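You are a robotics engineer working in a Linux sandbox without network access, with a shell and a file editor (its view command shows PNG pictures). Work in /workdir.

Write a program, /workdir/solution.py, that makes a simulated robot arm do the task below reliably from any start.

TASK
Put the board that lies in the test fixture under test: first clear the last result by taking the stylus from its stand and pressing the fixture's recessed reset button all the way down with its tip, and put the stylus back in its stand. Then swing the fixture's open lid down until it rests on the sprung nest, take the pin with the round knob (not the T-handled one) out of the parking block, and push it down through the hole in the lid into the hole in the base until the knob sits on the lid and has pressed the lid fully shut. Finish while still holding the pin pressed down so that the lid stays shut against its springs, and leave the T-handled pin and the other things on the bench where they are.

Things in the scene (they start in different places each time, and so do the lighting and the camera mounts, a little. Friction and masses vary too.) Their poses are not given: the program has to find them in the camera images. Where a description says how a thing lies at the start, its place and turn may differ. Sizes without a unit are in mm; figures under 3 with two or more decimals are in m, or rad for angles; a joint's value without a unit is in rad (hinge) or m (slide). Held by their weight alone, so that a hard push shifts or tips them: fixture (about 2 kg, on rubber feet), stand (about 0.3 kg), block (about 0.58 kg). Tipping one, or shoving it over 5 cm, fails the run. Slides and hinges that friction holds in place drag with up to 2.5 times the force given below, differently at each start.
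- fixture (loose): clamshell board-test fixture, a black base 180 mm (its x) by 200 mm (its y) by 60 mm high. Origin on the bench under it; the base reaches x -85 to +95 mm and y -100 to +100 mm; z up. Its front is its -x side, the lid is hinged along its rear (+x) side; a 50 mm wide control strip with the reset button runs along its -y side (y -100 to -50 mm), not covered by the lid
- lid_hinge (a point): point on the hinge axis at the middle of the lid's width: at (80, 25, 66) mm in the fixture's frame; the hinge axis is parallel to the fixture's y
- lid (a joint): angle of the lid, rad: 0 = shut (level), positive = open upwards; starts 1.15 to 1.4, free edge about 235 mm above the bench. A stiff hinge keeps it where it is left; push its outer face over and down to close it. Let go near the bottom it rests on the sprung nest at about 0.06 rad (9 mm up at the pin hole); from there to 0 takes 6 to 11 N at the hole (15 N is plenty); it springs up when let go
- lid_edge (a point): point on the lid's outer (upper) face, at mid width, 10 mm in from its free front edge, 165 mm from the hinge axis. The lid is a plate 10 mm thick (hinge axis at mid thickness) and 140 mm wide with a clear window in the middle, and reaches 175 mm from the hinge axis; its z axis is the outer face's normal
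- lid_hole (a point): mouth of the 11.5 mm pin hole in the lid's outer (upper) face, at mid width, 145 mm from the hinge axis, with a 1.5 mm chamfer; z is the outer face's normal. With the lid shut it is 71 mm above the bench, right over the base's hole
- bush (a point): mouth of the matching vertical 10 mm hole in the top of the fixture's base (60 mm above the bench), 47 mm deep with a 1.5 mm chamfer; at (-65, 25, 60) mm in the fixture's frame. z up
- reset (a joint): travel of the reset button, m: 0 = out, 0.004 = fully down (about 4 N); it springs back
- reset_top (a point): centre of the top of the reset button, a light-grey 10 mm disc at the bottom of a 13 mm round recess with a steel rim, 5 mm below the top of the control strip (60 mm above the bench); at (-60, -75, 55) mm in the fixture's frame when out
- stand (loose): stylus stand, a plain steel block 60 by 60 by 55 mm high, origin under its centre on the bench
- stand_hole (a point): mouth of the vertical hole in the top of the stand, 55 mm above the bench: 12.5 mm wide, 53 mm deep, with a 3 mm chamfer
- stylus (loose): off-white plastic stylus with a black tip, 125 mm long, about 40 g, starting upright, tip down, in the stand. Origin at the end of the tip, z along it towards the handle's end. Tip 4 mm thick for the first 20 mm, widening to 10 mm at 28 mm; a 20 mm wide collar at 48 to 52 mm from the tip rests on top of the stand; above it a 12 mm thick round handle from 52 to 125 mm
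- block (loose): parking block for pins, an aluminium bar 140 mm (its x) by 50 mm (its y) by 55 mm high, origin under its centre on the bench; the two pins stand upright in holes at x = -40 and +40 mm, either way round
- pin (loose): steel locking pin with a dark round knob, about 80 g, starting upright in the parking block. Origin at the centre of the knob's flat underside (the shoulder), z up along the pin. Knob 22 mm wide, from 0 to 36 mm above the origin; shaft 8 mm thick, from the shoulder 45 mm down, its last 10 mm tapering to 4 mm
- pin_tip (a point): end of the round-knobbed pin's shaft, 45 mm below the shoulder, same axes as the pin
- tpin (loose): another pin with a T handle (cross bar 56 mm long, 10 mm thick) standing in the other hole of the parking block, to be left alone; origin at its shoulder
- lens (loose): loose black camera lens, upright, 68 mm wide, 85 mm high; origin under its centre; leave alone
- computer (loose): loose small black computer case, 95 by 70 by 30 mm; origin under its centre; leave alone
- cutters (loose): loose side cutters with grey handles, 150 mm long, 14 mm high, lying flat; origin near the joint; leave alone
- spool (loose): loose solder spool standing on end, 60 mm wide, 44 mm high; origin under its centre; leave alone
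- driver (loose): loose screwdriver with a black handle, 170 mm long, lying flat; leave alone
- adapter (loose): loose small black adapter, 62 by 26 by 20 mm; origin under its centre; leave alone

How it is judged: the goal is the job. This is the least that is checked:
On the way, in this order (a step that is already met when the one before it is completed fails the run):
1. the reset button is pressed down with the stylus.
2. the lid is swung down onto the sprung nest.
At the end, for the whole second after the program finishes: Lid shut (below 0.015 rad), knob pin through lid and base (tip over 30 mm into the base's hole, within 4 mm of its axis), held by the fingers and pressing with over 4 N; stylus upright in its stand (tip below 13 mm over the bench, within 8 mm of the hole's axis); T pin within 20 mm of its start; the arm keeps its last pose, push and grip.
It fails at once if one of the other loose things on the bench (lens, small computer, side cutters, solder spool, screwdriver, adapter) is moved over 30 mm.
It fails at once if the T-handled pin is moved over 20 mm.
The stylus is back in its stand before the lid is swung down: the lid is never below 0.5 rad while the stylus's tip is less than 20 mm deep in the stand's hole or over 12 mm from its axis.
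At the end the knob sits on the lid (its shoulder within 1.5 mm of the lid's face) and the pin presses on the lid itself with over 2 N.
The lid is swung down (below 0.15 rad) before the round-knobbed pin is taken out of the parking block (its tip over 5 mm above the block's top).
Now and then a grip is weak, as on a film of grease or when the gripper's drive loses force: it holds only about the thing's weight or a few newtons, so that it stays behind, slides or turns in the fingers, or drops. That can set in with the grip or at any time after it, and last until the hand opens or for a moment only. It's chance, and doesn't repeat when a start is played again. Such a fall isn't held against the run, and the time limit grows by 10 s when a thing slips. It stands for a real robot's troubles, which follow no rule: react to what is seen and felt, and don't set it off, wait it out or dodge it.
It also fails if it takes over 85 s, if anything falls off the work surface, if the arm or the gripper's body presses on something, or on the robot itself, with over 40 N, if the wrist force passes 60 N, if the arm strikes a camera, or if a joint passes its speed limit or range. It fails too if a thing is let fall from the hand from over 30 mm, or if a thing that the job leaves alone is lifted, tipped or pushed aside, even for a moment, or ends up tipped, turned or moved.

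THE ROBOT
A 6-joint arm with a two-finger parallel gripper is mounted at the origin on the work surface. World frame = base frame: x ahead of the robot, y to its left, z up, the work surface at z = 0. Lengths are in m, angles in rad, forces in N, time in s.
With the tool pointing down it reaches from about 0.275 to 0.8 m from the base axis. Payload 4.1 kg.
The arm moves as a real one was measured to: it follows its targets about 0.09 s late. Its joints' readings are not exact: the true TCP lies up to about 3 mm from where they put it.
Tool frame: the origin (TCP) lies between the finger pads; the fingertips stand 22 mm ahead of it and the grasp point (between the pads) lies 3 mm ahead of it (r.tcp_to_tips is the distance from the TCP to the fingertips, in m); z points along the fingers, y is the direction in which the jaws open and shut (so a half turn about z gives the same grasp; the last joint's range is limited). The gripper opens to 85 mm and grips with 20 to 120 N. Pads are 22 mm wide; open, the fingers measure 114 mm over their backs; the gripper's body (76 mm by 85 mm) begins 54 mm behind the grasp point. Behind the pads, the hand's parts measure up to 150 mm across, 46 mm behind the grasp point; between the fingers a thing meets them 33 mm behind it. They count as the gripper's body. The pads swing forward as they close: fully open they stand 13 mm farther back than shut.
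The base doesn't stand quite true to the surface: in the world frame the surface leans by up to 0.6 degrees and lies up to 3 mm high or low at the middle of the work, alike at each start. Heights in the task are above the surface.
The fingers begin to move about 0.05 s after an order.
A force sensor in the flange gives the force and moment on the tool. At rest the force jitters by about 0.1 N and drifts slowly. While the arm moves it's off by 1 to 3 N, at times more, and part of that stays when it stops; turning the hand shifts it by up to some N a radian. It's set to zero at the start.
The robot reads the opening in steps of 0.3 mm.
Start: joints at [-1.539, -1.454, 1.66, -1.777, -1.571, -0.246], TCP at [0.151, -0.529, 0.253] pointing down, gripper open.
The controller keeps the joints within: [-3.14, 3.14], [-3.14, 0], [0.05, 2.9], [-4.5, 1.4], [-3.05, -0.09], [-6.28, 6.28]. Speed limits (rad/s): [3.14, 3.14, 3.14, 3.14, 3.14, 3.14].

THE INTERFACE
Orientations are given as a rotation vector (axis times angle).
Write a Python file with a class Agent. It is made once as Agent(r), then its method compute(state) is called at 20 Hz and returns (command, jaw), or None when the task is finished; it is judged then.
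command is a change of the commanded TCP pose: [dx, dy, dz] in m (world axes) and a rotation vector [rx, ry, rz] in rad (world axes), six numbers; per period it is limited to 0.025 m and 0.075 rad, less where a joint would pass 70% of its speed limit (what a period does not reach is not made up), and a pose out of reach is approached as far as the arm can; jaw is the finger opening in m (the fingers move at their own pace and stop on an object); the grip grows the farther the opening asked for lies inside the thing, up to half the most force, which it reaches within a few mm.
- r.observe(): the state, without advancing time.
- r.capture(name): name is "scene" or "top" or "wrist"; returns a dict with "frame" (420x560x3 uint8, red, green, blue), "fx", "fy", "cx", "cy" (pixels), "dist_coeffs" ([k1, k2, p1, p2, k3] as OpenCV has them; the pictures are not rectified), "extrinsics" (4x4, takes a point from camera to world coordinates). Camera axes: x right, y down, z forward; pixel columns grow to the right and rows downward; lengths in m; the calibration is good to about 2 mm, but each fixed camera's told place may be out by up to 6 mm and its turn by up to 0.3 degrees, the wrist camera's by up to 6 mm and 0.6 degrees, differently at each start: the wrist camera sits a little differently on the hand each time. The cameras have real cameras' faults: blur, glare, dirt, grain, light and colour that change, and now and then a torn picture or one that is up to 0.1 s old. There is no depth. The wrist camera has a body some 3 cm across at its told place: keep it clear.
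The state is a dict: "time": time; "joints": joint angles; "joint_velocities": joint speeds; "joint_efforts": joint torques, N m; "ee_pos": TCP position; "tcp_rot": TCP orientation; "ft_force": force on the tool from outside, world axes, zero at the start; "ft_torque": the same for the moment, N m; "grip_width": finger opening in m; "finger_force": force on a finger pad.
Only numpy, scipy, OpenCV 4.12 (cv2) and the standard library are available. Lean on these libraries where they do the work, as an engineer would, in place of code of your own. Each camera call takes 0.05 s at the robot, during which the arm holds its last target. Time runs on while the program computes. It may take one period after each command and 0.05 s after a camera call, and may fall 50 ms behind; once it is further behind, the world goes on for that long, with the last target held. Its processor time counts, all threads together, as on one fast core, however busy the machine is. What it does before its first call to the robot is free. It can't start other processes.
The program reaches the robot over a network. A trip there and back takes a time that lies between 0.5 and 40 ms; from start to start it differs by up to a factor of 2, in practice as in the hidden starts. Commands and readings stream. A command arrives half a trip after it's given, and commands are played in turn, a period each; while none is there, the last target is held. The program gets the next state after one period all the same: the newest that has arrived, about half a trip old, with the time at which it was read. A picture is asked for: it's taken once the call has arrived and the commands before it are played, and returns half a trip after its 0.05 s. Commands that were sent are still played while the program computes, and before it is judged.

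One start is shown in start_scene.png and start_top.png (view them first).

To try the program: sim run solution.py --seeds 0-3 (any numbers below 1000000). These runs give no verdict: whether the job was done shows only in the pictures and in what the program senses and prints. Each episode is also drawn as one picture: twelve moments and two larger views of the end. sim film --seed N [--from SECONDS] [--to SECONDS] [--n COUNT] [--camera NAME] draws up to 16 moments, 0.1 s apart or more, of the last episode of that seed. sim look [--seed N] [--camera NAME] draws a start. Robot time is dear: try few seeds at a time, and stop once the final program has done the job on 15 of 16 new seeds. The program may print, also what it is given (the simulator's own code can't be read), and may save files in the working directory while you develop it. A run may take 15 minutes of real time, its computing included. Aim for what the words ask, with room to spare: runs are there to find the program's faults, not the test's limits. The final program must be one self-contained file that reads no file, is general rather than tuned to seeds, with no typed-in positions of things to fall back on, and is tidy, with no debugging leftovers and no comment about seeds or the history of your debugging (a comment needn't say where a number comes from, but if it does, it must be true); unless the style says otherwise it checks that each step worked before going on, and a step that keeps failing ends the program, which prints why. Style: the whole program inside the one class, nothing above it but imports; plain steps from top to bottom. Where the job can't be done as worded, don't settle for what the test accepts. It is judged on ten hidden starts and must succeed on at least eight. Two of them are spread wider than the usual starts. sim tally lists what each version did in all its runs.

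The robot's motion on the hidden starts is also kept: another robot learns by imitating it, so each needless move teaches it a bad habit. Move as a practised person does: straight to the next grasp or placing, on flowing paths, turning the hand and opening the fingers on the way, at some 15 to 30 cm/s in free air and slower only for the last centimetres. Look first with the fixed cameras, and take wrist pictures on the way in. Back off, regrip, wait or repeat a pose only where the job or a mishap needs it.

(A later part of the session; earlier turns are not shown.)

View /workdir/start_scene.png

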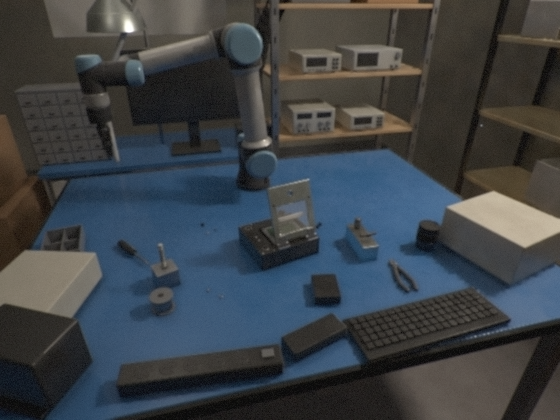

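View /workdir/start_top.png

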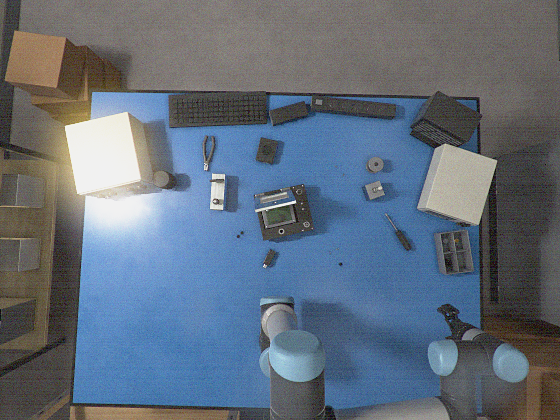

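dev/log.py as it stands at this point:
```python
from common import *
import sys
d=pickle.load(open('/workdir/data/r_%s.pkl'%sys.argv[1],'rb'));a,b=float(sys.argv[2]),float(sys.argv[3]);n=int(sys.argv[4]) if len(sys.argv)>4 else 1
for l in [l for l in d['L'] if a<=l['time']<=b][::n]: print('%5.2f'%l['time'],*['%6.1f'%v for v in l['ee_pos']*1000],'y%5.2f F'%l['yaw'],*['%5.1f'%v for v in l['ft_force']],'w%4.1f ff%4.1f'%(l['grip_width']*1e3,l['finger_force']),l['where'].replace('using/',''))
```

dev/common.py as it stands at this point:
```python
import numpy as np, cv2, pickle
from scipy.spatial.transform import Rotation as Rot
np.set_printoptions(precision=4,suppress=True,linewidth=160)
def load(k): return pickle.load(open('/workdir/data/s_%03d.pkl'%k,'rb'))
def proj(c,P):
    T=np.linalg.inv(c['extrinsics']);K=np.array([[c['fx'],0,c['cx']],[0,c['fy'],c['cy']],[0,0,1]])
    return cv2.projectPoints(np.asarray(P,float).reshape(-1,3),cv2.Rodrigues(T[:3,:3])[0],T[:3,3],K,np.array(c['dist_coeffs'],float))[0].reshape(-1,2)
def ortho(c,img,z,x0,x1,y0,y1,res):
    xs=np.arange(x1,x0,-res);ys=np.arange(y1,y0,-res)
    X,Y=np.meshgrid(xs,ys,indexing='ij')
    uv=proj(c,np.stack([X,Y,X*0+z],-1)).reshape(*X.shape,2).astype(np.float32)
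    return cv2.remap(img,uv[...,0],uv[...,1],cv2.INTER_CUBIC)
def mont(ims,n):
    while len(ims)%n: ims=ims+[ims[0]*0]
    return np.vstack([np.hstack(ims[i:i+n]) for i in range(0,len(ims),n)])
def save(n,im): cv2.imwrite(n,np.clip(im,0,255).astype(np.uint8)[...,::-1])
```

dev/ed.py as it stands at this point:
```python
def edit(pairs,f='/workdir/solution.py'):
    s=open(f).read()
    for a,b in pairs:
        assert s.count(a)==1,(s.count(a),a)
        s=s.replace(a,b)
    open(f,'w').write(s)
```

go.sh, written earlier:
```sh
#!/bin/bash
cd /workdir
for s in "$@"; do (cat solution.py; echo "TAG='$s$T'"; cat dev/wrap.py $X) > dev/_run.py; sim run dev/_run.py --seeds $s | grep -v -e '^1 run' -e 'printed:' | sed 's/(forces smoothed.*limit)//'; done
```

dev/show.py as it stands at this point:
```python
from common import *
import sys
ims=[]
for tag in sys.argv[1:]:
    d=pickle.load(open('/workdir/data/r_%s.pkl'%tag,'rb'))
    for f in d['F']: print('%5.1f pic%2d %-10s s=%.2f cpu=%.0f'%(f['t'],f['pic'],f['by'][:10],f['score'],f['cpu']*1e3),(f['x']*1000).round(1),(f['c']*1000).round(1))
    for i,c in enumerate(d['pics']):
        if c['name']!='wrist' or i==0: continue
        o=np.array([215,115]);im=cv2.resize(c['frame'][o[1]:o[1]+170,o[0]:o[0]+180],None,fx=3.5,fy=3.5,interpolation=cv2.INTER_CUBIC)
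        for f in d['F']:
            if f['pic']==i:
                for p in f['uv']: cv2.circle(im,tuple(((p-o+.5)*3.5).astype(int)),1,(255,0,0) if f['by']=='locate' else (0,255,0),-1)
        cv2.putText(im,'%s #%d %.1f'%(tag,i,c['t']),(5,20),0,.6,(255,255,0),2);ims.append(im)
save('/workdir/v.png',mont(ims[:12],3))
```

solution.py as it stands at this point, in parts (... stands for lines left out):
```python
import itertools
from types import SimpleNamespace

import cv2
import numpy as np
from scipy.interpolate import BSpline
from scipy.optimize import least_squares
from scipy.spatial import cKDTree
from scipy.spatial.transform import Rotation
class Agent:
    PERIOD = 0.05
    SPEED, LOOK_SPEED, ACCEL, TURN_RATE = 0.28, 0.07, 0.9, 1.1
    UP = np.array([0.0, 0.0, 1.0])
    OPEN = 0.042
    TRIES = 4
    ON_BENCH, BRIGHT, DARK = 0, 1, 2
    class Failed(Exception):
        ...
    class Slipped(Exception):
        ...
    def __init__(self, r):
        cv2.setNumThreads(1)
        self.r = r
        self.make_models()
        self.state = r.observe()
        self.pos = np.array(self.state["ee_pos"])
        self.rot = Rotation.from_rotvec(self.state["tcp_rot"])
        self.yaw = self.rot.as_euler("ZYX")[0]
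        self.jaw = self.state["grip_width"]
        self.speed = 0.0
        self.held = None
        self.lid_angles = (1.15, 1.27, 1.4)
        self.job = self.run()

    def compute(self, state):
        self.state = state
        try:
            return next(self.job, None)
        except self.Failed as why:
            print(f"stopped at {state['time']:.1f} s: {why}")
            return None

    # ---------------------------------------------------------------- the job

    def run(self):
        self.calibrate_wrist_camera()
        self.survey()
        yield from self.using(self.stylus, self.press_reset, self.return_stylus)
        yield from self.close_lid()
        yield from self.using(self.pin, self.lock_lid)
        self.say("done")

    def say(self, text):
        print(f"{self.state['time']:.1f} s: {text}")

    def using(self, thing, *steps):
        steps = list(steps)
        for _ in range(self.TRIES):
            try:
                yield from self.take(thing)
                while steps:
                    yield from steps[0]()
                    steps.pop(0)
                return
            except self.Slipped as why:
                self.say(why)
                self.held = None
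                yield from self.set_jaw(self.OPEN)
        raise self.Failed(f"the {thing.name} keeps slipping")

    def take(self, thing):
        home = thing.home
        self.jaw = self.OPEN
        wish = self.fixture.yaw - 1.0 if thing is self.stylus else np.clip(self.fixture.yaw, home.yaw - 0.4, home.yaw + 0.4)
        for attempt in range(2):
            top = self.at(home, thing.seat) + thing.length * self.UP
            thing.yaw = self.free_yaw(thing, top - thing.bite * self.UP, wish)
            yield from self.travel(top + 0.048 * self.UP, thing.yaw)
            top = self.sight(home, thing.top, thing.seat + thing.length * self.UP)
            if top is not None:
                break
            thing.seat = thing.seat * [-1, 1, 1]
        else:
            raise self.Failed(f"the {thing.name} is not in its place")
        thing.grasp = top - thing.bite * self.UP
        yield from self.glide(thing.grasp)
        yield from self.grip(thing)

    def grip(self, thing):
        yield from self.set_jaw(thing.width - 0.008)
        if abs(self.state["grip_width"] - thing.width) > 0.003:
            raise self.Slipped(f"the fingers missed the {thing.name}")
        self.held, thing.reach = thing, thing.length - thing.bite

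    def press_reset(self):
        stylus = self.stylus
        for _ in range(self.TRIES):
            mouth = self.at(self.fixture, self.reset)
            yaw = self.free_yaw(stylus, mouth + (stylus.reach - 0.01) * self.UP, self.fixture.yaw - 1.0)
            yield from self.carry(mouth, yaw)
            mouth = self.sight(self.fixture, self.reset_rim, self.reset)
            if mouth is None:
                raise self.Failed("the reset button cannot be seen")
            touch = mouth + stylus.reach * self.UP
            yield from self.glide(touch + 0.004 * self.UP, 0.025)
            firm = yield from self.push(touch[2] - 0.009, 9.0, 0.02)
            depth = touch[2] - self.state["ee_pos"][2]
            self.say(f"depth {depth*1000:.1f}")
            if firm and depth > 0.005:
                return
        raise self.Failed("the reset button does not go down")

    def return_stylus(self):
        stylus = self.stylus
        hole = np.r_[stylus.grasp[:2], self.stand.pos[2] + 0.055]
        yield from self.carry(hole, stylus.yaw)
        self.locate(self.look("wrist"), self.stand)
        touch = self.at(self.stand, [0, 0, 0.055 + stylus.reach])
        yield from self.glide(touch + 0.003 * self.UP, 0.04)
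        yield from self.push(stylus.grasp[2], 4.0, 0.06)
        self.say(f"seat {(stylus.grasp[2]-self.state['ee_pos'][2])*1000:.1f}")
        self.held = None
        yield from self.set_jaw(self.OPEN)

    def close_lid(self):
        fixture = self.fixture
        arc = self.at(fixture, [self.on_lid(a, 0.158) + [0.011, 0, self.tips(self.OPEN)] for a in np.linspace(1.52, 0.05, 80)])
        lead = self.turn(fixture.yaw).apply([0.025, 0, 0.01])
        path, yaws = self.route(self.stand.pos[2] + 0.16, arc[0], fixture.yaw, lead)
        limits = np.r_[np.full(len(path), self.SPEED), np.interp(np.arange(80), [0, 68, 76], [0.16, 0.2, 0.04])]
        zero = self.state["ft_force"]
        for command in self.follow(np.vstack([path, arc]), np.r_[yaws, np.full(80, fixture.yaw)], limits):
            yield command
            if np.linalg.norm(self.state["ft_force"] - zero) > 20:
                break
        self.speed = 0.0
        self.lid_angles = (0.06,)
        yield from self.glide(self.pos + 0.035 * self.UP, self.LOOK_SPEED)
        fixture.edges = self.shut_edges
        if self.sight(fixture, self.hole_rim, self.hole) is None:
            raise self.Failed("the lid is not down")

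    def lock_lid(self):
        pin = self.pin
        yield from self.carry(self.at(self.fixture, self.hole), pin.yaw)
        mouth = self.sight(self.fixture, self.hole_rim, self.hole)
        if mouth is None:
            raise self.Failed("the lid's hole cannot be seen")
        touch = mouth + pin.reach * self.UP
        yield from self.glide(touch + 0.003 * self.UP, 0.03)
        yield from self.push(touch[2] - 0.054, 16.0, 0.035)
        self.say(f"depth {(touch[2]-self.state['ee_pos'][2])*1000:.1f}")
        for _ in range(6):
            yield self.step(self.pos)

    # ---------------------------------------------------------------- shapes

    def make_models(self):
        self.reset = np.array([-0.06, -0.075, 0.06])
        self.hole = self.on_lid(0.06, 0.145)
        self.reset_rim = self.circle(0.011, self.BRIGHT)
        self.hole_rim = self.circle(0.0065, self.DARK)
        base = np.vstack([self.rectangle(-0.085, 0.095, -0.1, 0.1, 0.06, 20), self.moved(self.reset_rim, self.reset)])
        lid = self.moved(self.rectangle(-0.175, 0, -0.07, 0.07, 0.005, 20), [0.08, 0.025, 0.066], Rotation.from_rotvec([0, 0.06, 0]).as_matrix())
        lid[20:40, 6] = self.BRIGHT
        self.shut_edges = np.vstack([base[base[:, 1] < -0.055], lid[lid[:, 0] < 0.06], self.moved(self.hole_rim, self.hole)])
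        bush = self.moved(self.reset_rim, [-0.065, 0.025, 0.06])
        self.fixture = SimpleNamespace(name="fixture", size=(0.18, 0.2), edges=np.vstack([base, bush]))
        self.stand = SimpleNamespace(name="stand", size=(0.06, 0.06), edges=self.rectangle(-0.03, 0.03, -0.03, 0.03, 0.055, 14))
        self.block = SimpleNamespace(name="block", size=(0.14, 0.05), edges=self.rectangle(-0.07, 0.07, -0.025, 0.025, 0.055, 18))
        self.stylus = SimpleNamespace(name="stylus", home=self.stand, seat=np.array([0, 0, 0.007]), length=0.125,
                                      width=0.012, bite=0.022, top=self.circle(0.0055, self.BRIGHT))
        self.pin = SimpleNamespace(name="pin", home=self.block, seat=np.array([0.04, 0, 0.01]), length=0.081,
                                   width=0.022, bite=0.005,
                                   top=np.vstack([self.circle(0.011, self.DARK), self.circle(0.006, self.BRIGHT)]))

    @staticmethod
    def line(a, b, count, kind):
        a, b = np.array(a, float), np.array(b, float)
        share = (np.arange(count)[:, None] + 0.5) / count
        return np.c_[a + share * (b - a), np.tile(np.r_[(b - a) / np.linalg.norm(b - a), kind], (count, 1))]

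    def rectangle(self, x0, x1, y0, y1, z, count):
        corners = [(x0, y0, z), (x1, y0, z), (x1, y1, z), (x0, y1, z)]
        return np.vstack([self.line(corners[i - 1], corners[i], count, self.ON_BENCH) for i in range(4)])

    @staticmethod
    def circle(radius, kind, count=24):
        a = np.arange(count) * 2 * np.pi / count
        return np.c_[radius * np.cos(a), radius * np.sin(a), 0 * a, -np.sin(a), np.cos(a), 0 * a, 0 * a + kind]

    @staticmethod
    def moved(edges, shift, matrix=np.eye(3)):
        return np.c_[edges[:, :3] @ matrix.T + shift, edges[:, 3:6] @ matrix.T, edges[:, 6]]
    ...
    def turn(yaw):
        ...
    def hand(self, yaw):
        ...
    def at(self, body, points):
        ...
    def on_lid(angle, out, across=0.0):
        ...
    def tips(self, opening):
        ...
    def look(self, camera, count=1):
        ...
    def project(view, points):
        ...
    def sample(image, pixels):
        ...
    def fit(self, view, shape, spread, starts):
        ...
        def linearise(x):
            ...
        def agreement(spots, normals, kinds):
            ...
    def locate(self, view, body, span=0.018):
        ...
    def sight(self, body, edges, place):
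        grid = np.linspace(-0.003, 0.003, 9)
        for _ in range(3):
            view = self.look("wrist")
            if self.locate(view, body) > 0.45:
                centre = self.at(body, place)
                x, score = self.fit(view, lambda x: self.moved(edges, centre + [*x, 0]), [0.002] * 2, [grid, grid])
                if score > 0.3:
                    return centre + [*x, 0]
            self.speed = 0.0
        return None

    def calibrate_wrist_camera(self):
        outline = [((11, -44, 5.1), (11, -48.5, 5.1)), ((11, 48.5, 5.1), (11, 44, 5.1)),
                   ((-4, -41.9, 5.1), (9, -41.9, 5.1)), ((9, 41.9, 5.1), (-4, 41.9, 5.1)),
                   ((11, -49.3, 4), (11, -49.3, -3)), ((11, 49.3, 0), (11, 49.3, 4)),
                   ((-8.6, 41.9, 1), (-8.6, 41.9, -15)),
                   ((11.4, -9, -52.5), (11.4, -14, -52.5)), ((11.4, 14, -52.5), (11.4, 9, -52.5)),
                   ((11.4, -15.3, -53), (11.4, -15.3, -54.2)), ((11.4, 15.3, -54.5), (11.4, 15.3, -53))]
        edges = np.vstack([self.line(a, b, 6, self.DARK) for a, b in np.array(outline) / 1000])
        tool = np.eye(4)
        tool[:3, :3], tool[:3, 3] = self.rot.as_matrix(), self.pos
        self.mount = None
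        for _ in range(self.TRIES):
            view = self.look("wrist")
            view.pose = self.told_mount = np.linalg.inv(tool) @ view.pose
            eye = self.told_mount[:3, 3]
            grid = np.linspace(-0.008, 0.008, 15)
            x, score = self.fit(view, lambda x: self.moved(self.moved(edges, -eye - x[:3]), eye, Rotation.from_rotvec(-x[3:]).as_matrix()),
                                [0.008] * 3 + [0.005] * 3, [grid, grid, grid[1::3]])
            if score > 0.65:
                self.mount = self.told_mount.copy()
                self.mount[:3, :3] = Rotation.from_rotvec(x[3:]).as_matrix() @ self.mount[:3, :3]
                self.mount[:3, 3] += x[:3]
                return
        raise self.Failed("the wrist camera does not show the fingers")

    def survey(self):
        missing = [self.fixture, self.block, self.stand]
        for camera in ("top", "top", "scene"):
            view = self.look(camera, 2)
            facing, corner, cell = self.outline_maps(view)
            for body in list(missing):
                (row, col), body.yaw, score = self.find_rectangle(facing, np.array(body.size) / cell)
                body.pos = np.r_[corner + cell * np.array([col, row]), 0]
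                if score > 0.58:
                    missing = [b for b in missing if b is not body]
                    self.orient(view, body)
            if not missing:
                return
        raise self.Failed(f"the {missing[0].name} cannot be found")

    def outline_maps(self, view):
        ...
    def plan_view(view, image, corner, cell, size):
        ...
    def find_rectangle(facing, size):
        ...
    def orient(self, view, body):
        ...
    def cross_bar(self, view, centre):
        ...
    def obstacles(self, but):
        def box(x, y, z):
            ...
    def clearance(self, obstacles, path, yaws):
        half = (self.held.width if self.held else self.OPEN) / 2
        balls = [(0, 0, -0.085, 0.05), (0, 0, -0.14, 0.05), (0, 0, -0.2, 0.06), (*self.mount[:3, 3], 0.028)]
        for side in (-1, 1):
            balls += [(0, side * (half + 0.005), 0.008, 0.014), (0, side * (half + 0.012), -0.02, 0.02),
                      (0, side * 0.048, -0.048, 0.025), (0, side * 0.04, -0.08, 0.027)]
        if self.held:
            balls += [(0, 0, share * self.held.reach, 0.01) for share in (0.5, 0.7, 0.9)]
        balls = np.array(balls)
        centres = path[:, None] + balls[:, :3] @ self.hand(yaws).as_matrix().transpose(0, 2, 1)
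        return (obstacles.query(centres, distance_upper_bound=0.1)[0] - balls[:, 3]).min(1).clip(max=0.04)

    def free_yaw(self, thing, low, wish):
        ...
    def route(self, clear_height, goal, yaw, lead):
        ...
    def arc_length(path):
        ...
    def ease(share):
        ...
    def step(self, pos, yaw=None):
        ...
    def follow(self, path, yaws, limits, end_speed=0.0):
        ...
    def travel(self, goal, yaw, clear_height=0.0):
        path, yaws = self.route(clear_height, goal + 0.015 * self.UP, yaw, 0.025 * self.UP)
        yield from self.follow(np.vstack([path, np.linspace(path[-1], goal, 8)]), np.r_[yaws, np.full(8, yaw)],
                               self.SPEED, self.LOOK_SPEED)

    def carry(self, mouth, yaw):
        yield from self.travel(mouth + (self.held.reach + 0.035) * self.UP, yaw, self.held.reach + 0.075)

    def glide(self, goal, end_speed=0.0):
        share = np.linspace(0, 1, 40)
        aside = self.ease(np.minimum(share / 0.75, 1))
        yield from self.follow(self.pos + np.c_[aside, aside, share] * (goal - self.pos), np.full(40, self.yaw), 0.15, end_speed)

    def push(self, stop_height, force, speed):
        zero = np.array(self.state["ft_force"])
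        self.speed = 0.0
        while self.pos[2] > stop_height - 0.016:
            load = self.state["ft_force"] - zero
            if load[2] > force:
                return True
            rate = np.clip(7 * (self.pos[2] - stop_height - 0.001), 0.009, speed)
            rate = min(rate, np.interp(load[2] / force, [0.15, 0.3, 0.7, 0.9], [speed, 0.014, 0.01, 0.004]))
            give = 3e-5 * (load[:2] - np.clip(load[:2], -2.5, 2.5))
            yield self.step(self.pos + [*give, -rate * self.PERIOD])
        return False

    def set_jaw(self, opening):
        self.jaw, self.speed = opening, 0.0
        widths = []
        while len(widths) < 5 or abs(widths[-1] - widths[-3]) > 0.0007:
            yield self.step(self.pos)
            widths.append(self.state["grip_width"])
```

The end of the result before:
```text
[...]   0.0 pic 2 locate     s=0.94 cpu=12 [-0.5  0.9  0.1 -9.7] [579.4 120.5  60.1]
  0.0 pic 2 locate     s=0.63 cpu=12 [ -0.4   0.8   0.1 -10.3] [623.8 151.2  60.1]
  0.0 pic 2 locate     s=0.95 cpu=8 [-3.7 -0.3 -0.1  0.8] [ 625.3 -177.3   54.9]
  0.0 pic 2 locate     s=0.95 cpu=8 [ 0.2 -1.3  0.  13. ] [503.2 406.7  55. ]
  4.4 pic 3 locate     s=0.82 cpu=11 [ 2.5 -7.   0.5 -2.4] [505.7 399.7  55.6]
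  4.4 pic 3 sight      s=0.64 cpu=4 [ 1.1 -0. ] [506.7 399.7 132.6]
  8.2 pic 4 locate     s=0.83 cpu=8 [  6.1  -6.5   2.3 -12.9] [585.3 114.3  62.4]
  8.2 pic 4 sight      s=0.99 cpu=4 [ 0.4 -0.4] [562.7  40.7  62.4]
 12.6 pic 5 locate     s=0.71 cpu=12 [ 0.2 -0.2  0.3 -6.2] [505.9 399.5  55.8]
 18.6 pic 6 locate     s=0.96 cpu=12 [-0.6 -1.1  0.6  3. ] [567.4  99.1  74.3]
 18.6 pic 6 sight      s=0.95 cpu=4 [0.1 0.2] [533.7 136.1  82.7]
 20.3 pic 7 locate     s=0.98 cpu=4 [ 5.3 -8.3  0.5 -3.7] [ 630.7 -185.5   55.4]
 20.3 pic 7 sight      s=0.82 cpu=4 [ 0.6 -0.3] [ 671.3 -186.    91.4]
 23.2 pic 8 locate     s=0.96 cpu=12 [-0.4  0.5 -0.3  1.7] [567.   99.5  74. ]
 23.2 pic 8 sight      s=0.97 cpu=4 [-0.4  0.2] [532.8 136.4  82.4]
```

```bash
cd /workdir; python3 dev/log.py 12 20.2 22.5 2; python3 - <<'E'
import sys;sys.path.insert(0,'dev')
from common import *
from scipy.signal import find_peaks
for t in (0,1,2,3,4,5,12):
    d=pickle.load(open('data/r_%d.pkl'%t,'rb'))
    c=dict(d['pics'][4],extrinsics=d['mount']);z=np.arange(-.03,.05,.00025)
    u=proj(c,np.c_[0*z+.0057,0*z-.0017,z]).astype(np.float32)
    p=np.log(cv2.remap(c['frame'].astype(np.float32).sum(2),u[None],None,cv2.INTER_CUBIC)[0]+30)
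    k,_=find_peaks(-p,prominence=.06)
    zb=min(l['ee_pos'][2] for l in d['L'] if l['where'].endswith('press_reset/push'))
    print(t,(z[k]*1000).round(1),'%.1f'%(zb*1000),d['B']['stand'][0],d['B']['fixture'][0])
E
```

```text
20.20  540.4 -276.5   87.3 y-0.19 F  -0.2  -0.2   2.4 w20.1 ff58.6 take/grip/set_jaw
20.30  540.4 -276.5   87.3 y-0.19 F  -0.2  -0.2   2.4 w20.1 ff58.6 lock_lid/carry/travel/follow
20.40  540.2 -276.4   88.0 y-0.19 F  -0.3  -0.1  -0.5 w20.1 ff58.6 lock_lid/carry/travel/follow
20.50  540.1 -276.3   93.5 y-0.19 F   1.1   0.6  -2.5 w21.6 ff 9.2 lock_lid/carry/travel/follow
20.60  540.1 -276.3  107.8 y-0.19 F  -0.3   0.4  -3.1 w19.8 ff59.8 lock_lid/carry/travel/follow
20.70  540.2 -276.4  130.8 y-0.19 F  -0.6  -1.6  -2.3 w19.8 ff59.7 lock_lid/carry/travel/follow
20.80  540.4 -275.4  156.4 y-0.19 F   0.2  -2.5  -0.9 w19.8 ff59.7 lock_lid/carry/travel/follow
20.90  539.9 -266.8  176.8 y-0.19 F   0.3  -2.1  -0.8 w19.8 ff59.7 lock_lid/carry/travel/follow
21.00  539.0 -247.3  192.3 y-0.19 F   0.9  -0.4   0.4 w19.8 ff59.7 lock_lid/carry/travel/follow
21.10  537.8 -221.6  202.1 y-0.19 F  -0.4  -0.4   1.4 w19.8 ff59.7 lock_lid/carry/travel/follow
21.20  536.5 -194.2  207.3 y-0.19 F  -0.3  -0.4   0.3 w19.8 ff59.7 lock_lid/carry/travel/follow
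21.30  535.1 -166.5  210.1 y-0.19 F  -0.6  -0.3   0.1 w19.8 ff59.7 lock_lid/carry/travel/follow
21.40  533.8 -138.8  212.4 y-0.19 F  -0.2   0.2   0.4 w19.8 ff59.7 lock_lid/carry/travel/follow
21.50  532.4 -111.0  214.7 y-0.19 F   0.5  -0.6  -1.5 w19.8 ff59.7 lock_lid/carry/travel/follow
21.60  531.1  -83.3  217.0 y-0.19 F  -1.7  -2.0  -1.3 w19.8 ff59.7 lock_lid/carry/travel/follow
21.70  529.8  -55.6  219.3 y-0.19 F  -0.4  -1.4  -0.4 w19.8 ff59.7 lock_lid/carry/travel/follow
21.80  528.5  -27.9  221.6 y-0.19 F  -0.4  -1.6   0.0 w19.8 ff59.7 lock_lid/carry/travel/follow
21.90  527.1   -0.2  223.8 y-0.19 F  -0.3  -1.1  -0.3 w19.8 ff59.8 lock_lid/carry/travel/follow
22.00  525.8   27.5  225.9 y-0.19 F  -0.8  -0.7   0.4 w19.8 ff59.8 lock_lid/carry/travel/follow
22.10  524.5   55.3  226.8 y-0.19 F   0.6  -0.0  -1.2 w19.8 ff59.8 lock_lid/carry/travel/follow
22.20  523.2   82.0  225.0 y-0.19 F  -1.3   0.3  -0.0 w19.8 ff59.8 lock_lid/carry/travel/follow
22.30  522.2  101.4  219.1 y-0.19 F  -0.7   1.1  -0.3 w19.8 ff59.8 lock_lid/carry/travel/follow
22.40  521.8  109.4  209.1 y-0.19 F  -0.2   0.6  -0.1 w19.8 ff59.8 lock_lid/carry/travel/follow
0 [-14.7  -3.7   2.3   8.5  14.3  20.3  26.3  32.3] 154.4 [ 0.4505 -0.3568  0.0002] [ 0.5749 -0.0697  0.0019]
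1 [-3.7  2.   8.3 14.3 20.  26.5 32.3 46.8] 152.7 [0.5059 0.3995 0.0008] [0.6017 0.1275 0.0027]
2 [-4.2  1.8  7.5 14.3 19.5 26.  32. ] 152.2 [0.6208 0.2839 0.0007] [ 0.5648 -0.0182  0.0015]
3 [-3.7  2.3  8.3 14.3 20.3 26.5 32. ] 154.1 [ 0.6123 -0.2748  0.0002] [0.6374 0.005  0.0012]
4 [-25.5 -13.7  -5.2   1.    7.   13.   18.8  24.8  31. ] 154.5 [ 0.466  -0.2073 -0.0006] [0.5461 0.0936 0.002 ]
5 [-22.7 -16.   -3.2   2.3   8.5  14.5  20.5  26.5  32.3  46.3] 154.8 [ 0.49   -0.2489  0.0008] [0.6094 0.0235 0.0019]
12 [-25.5 -16.2  -5.7   0.    6.   12.   17.8  24.   29.5] 152.2 [ 0.6354  0.272  -0.001 ] [0.5799 0.0743 0.002 ]
```

```bash
cd /workdir/dev; python3 - <<'E'
from ed import edit
s=open('../solution.py').read()
a=s.index("    def run(self):");b=s.index("    # ---------------------------------------------------------------- shapes")
s=s[:a]+'''    def run(self):
        self.calibrate_wrist_camera()
        self.survey()
        yield from self.holding(self.stylus, self.press_reset)
        yield from self.holding(self.stylus, self.return_stylus)
        yield from self.close_lid()
        yield from self.holding(self.pin, self.lock_lid)
        self.say("done: the pin holds the lid shut")

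    def say(self, text):
        print(f"{self.state['time']:.1f} s: {text}")

    def holding(self, thing, step):
        """Do a step with a thing in the hand, taking it first and again after a slip."""
        for _ in range(self.TRIES):
            try:
                if not self.held:
                    top = yield from self.approach(thing)
                    if step == self.return_stylus:  # it slid into its stand by itself
                        return
                    yield from self.glide(top - thing.bite * self.UP)
                    yield from self.grip(thing)
                yield from step()
                return
            except self.Slipped as why:
                self.say(why)
                yield from self.release()
        raise self.Failed(f"the {thing.name} keeps slipping")

    def approach(self, thing):
        """Go above the upright thing and return the centre of its top end."""
        self.jaw = self.OPEN
        wish = self.fixture.yaw + self.STYLUS_YAW if thing is self.stylus else self.yaw
        for attempt in range(2):
            top = thing.seat + thing.length * self.UP
            thing.yaw = self.free_yaw(thing, self.at(thing.home, top) - thing.bite * self.UP, wish)
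            yield from self.travel(self.at(thing.home, top) + 0.05 * self.UP, thing.yaw, 0.13)
            top = self.sight(thing.home, thing.top, top)
            if top is not None:
                return top
            if thing.home is not self.block:
                break
            thing.seat[0] *= -1
        raise self.Failed(f"the {thing.name} is not in its hole")

    def grip(self, thing):
        yield from self.set_jaw(thing.width - 0.008)
        if abs(self.state["grip_width"] - thing.width) > 0.0035 or self.state["finger_force"] < 20:
            raise self.Slipped(f"the fingers have no firm hold of the {thing.name}")
        self.held, thing.reach = thing, thing.length - thing.bite

    def release(self):
        self.held = None
        yield from self.set_jaw(self.OPEN)

    def press_reset(self):
        stylus, fixture = self.stylus, self.fixture
        low = self.at(fixture, self.reset) + (stylus.reach - 0.009) * self.UP
        yaw = self.free_yaw(stylus, low, fixture.yaw + self.STYLUS_YAW)
        firm, beyond = yield from self.insert(fixture, self.reset_rim, self.reset, yaw, 0.009, 0.005, 9.0, 0.02)
        if not firm or beyond > 0.006 or self.state["finger_force"] < 20:
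            self.say("the grip on the stylus is weak: gripping it afresh as it stands on the button")
            self.jaw = stylus.width + 0.01
            yield from self.hold(3)
            yield from self.grip(stylus)
            yield from self.glide(self.pos + 0.008 * self.UP)
            yield from self.hold(8)
            if not (yield from self.push(self.pos[2] - 0.008, 9.0, 0.02)):
                raise self.Failed("the reset button does not go down")

    def return_stylus(self):
        yield from self.insert(self.stand, None, np.array([0, 0, 0.055]), self.stylus.yaw, 0.048, 0.028, 3.5, 0.06)
        yield from self.release()

    def close_lid(self):
        """Come in behind the lid and sweep both fingertips round its hinge, down to the nest."""
        fixture, yaw = self.fixture, self.fixture.yaw - np.pi
        angles = np.linspace(1.52, 0.05, 80)
        speeds = np.interp(angles, [0.11, 0.26, 1.52], [0.04, 0.2, 0.16])
        corner_to_tcp = [0.011, 0, self.tips(self.OPEN)]
        fixture.edges = self.shut_edges
        for _ in range(2):
            arc = self.at(fixture, [self.on_lid(a, 0.158) + corner_to_tcp for a in angles])
            path, yaws = self.route(0.162, arc[0], yaw, self.turn(fixture.yaw).apply([0.025, 0, 0.01]))
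            zero = self.state["ft_force"]
            for command in self.follow(np.vstack([path, arc]), np.r_[yaws, np.full(len(arc), yaw)],
                                       np.r_[np.full(len(path), self.SPEED), speeds]):
                if np.linalg.norm(self.state["ft_force"] - zero) > 25:
                    break
                yield command
            yield from self.glide(self.pos + 0.035 * self.UP, self.LOOK_SPEED)
            if any(self.locate(self.look("wrist"), fixture, 0.012) > 0.55 for _ in range(self.TRIES)):
                self.lid_angles = (0.06,)
                return
            self.speed = 0.0
        raise self.Failed("the lid is not down on the nest")

    def lock_lid(self):
        pin, fixture = self.pin, self.fixture
        try:
            if pin.home is fixture:
                firm = yield from self.push(self.pos[2] - 0.009, 16.0, 0.015)
                beyond = 0.0
            else:
                firm, beyond = yield from self.insert(fixture, self.hole_rim, self.hole, self.yaw, 0.054, 0.028, 16.0, 0.04)
        finally:
            off = self.pos - pin.reach * self.UP - self.at(fixture, self.hole)
            if np.hypot(*off[:2]) < 0.008:  # from here on, a pin that slips is left standing in the lid
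                pin.home, pin.seat = fixture, self.hole - 0.045 * self.UP
        yield from self.hold(5)
        gap = self.state["ee_pos"][2] - self.tips(pin.width) - (fixture.pos[2] + 0.071)
        load = self.state["ft_force"][2] - self.zero[2]
        self.say(f"gap {gap*1000:.1f} load {load:.1f}")
        if not (firm and beyond > -0.005 and 0.004 < gap < 0.026 and load > 12 and self.state["finger_force"] > 20):
            raise self.Slipped("the pin is not pressed home in a firm grip")

    def insert(self, body, rim, place, yaw, depth, least, force, speed):
        """Carry the held thing to a hole and push its tip in.

        Returns whether it met the force, and how far the hand went beyond the hole's depth. A tip
        stopped short of the least depth has missed: it is tried again to either side, along the
        one direction in which it can swing between the pads.
        """
        thing = self.held
        above = self.at(body, place) + (thing.reach + 0.04) * self.UP
        yield from self.travel(above, yaw, thing.reach + 0.08)
        for aside in (0, 0.006, -0.006, 0.012, -0.012):
            mouth = self.sight(body, rim, place)
            if mouth is None:
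                raise self.Failed(f"the hole in the {body.name} cannot be seen")
            touch = mouth + self.turn(yaw).apply([aside, 0, thing.reach])
            yield from self.glide(touch + 0.004 * self.UP, 0.025)
            firm = yield from self.push(touch[2] - depth, force, speed)
            reached = touch[2] - self.state["ee_pos"][2]
            self.say(f"{firm} beyond {(reached-depth)*1000:.1f} reach {thing.reach*1000:.1f}")
            if reached > least:
                return firm, reached - depth
            self.say(f"the {thing.name} missed the hole in the {body.name}")
            yield from self.glide(self.pos + 0.025 * self.UP)
        raise self.Failed(f"the {thing.name} does not go into the hole in the {body.name}")

'''+s[b:]
a=s.index("    def push(self")
s=s[:a]+'''    def push(self, stop_height, force, speed):
        """Go down, yielding sideways, until the force is met; creep near the expected stop."""
        self.zero, self.speed, start = np.median(self.forces, axis=0), 0.0, self.pos[2]
        while self.pos[2] > stop_height - 0.016:
            load = self.state["ft_force"] - self.zero
            if load[2] > force:
                return True
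            if load[2] < 1.5 and self.pos[2] > stop_height + 0.012:  # still free: follow the sensor's drift
                self.zero = self.zero + 0.2 * load.clip(-1.5, 1.5)
            rate = min(max(0.025, 4 * (start - self.pos[2])), max(0.009, 7 * (self.pos[2] - stop_height - 0.001)),
                       np.interp(load[2], [2.5, 4.5], [speed, 0.014]), max(0.004, 0.003 * (force - load[2])) if load[2] > 2.5 else speed)
            give = 3e-5 * (load[:2] - load[:2].clip(-2.5, 2.5))
            yield self.step(self.pos + [*give, -rate * self.PERIOD])
        return False

    def hold(self, periods):
        for _ in range(periods):
            yield self.step(self.pos)

    def set_jaw(self, opening):
        """Order an opening and wait until the fingers are nearly there or have stopped on a thing."""
        self.jaw, self.speed = opening, 0.0
        widths = [np.inf]
        while abs(widths[-1] - opening) > 0.003 and (len(widths) < 6 or abs(widths[-1] - widths[-3]) > 0.0007):
            yield self.step(self.pos)
            widths.append(self.state["grip_width"])
'''
open('../solution.py','w').write(s)
edit([
("import itertools\n","import itertools\nfrom collections import deque\n"),
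("    TRIES = 4\n","    TRIES = 4\n    STYLUS_YAW = -2.3\n    BENCH = 0.002\n"),
("        self.held = None\n        self.lid_angles","        self.held = None\n        self.forces = deque(maxlen=9)\n        self.lid_angles"),
("        self.state = state\n","        self.state = state\n        self.forces.append(state[\"ft_force\"])\n"),
("np.array([col, row]), 0]","np.array([col, row]), self.BENCH]"),
("goal + 0.015 * self.UP, yaw, 0.025 * self.UP","goal + 0.012 * self.UP, yaw, 0.018 * self.UP"),
("""                centre = self.at(body, place)
""","""                if self.held:
                    self.measure_reach(view)
                centre = self.at(body, place)
                if edges is None:
                    return centre
"""),
("    def calibrate_wrist_camera(self):",'''    def measure_reach(self, view):
        """See how far the held thing's tip stands out below the TCP, as it may have slid."""
        thing = self.held
        in_hand = SimpleNamespace(**{**vars(view), "pose": np.diag([1, -1, -1, 1]) @ self.mount, "fingers": None})
        usual = thing.length - thing.bite
        x, score = self.fit(in_hand, lambda x: self.moved(thing.marks, [x[1], 0, -usual - x[0]]), [0.05, 0.0003],
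                            [np.arange(-0.016, thing.bite + 0.02, 0.0005)])
        if score > 0.4:
            thing.reach = usual + x[0]

    def calibrate_wrist_camera(self):'''),
("""
    @staticmethod
    def line(""","""        near = np.r_[-4:3]
        self.stylus.marks = np.vstack([self.moved(self.circle(0.006, kind)[near], [0, 0, z + side])
                                       for z in 0.069 + 0.006 * np.arange(7)
                                       for side, kind in ((-0.0012, self.DARK), (0.0012, self.BRIGHT))]
                                      + [self.moved(self.stylus.top, [0, 0, 0.125])])
        self.pin.marks = np.vstack([self.moved(self.circle(0.006, self.BRIGHT), [0, 0, 0.081]),
                                    self.moved(self.circle(0.011, self.DARK)[near], [0, 0, 0.045]),
                                    self.moved(self.circle(0.011, self.DARK)[near + 12], [0, 0, 0.08])])

    @staticmethod
    def line("""),
])
E
cat > sc.py <<'E'
from common import *
import sys
for t in sys.argv[1:]:
    d=pickle.load(open('/workdir/data/r_%s.pkl'%t,'rb'));L=d['L']
    h=[l for l in L if l['jaw']<.02 and 'set_jaw' not in l['where']]
    print(t,' '.join(f['by'][0]+'%.2f'%f['score']+('(%.1f)'%(f['x'][0]*1e3) if f['by'][0]=='m' else '') for f in d['F']),'minff %.0f'%min([l['finger_force'] for l in h]+[99]),'turn %.1f'%sum(abs(np.diff([l['yaw'] for l in L]))))
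E
cd ..; dev/go.sh 6 9 11 13 18 24; python3 dev/sc.py 6 9 11 13 18 24; python3 dev/show.py 9 24 >/dev/null
```

View /workdir/v.png

```text
seed 6: ran (25.29 s, 0.19 s of it while the program computed)
  peaks : {'wrist_N': 26.24, 'joint_speed': 0.46}
    8.5 s: True beyond 2.3 reach 103.0
    12.3 s: True beyond 0.6 reach 103.0
    23.7 s: True beyond -0.3 reach 76.5
    24.0 s: gap 10.2 load 25.2
    24.0 s: done: the pin holds the lid shut
seed 6 drawn, picture: /workdir/pics/film_45_6.png
seed 9: ran (25.26 s, 0.21 s of it while the program computed)
  peaks : {'wrist_N': 25.97, 'joint_speed': 0.45}
    9.0 s: True beyond -0.0 reach 99.8
    13.0 s: True beyond -2.8 reach 99.8
    23.7 s: True beyond -1.7 reach 75.4
    23.9 s: gap 10.5 load 24.7
    23.9 s: done: the pin holds the lid shut
seed 9 drawn, picture: /workdir/pics/film_46_9.png
seed 11: ran (12.37 s, 0.28 s of it while the program computed)
  peaks : {'wrist_N': 13.17, 'joint_speed': 0.47}
    6.2 s: True beyond -8.4 reach 94.5
    6.2 s: the stylus missed the hole in the fixture
    7.3 s: True beyond -7.7 reach 94.5
    7.3 s: the stylus missed the hole in the fixture
    8.7 s: True beyond -7.9 reach 94.5
    8.7 s: the stylus missed the hole in the fixture
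    9.7 s: True beyond -11.0 reach 100.5
    9.7 s: the stylus missed the hole in the fixture
    10.7 s: True beyond -11.0 reach 100.5
    10.7 s: the stylus missed the hole in the fixture
    stopped at 11.1 s: the stylus does not go into the hole in the fixture
seed 11 drawn, picture: /workdir/pics/film_47_11.png
seed 13: ran (25.97 s, 0.24 s of it while the program computed)
  peaks : {'wrist_N': 26.65, 'joint_speed': 0.49}
    6.5 s: True beyond -0.4 reach 102.6
    10.2 s: True beyond -0.3 reach 102.6
    17.3 s: the pin slipped out of the fingers
    19.1 s: the pin slipped out of the fingers
    24.4 s: True beyond -1.6 reach 74.8
    24.7 s: gap 9.8 load 26.7
    24.7 s: done: the pin holds the lid shut
seed 13 drawn, picture: /workdir/pics/film_48_13.png
seed 18: ran (25.27 s, 0.32 s of it while the program computed)
  peaks : {'wrist_N': 25.42, 'joint_speed': 0.44}
    8.8 s: True beyond -1.7 reach 99.4
    12.4 s: True beyond -3.2 reach 99.4
    23.7 s: True beyond -1.0 reach 76.1
    24.0 s: gap 10.5 load 25.1
    24.0 s: done: the pin holds the lid shut
seed 18 drawn, picture: /workdir/pics/film_49_18.png
seed 24: ran (22.54 s, 0.26 s of it while the program computed)
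  peaks : {'wrist_N': 20.1, 'joint_speed': 0.47}
    6.2 s: True beyond 0.4 reach 103.0
    9.2 s: True beyond -1.3 reach 101.9
    21.0 s: True beyond -0.2 reach 73.7
    21.2 s: gap 7.3 load 19.5
    21.2 s: done: the pin holds the lid shut
seed 24 drawn, picture: /workdir/pics/film_50_24.png
6 c0.97 l0.90 l0.63 l0.95 l0.96 l0.95 s0.96 l0.94 m0.36(-8.7) s0.99 l0.84 m0.33(-14.7) l0.95 l0.97 s0.89 l0.95 m0.78(0.5) s0.96 minff 58 turn 2.7
9 c0.96 l0.95 l0.68 l0.95 l0.90 l0.65 s0.77 l0.90 m0.41(-3.2) s0.99 l0.66 m0.20(33.5) l0.95 l0.98 s0.80 l0.95 m0.68(-0.6) s0.96 minff 58 turn 2.3
11 c0.96 l0.92 l0.62 l0.90 l0.86 l0.95 s0.80 l0.90 m0.47(-8.5) s0.99 l0.86 m0.45(-8.5) s0.90 l0.85 m0.46(-8.5) s0.95 l0.92 m0.45(-2.5) s0.99 l0.79 m0.45(-2.5) s0.85 minff 58 turn 1.5
13 c0.97 l0.91 l0.63 l0.95 l0.93 l0.68 s0.70 l0.89 m0.47(-0.4) s0.99 l0.66 m0.47(-0.4) l0.96 l0.99 s0.78 l0.95 s0.72 l0.95 s0.67 l0.96 m0.77(-1.2) s0.97 minff 0 turn 2.2
18 c0.96 l0.90 l0.65 l0.93 l0.95 l0.89 s0.91 l0.91 m0.44(-3.6) s0.99 l0.85 m0.45(-3.6) l0.87 l0.98 s0.93 l0.95 m0.74(0.1) s0.97 minff 58 turn 2.7
24 c0.97 l0.93 l0.66 l0.94 l0.93 l0.97 s0.48 l0.76 m0.40(-1.2) s0.99 l0.85 m0.42(-1.1) l0.92 l0.70 s0.56 l0.95 m0.71(-2.3) s0.99 minff 58 turn 2.5
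```

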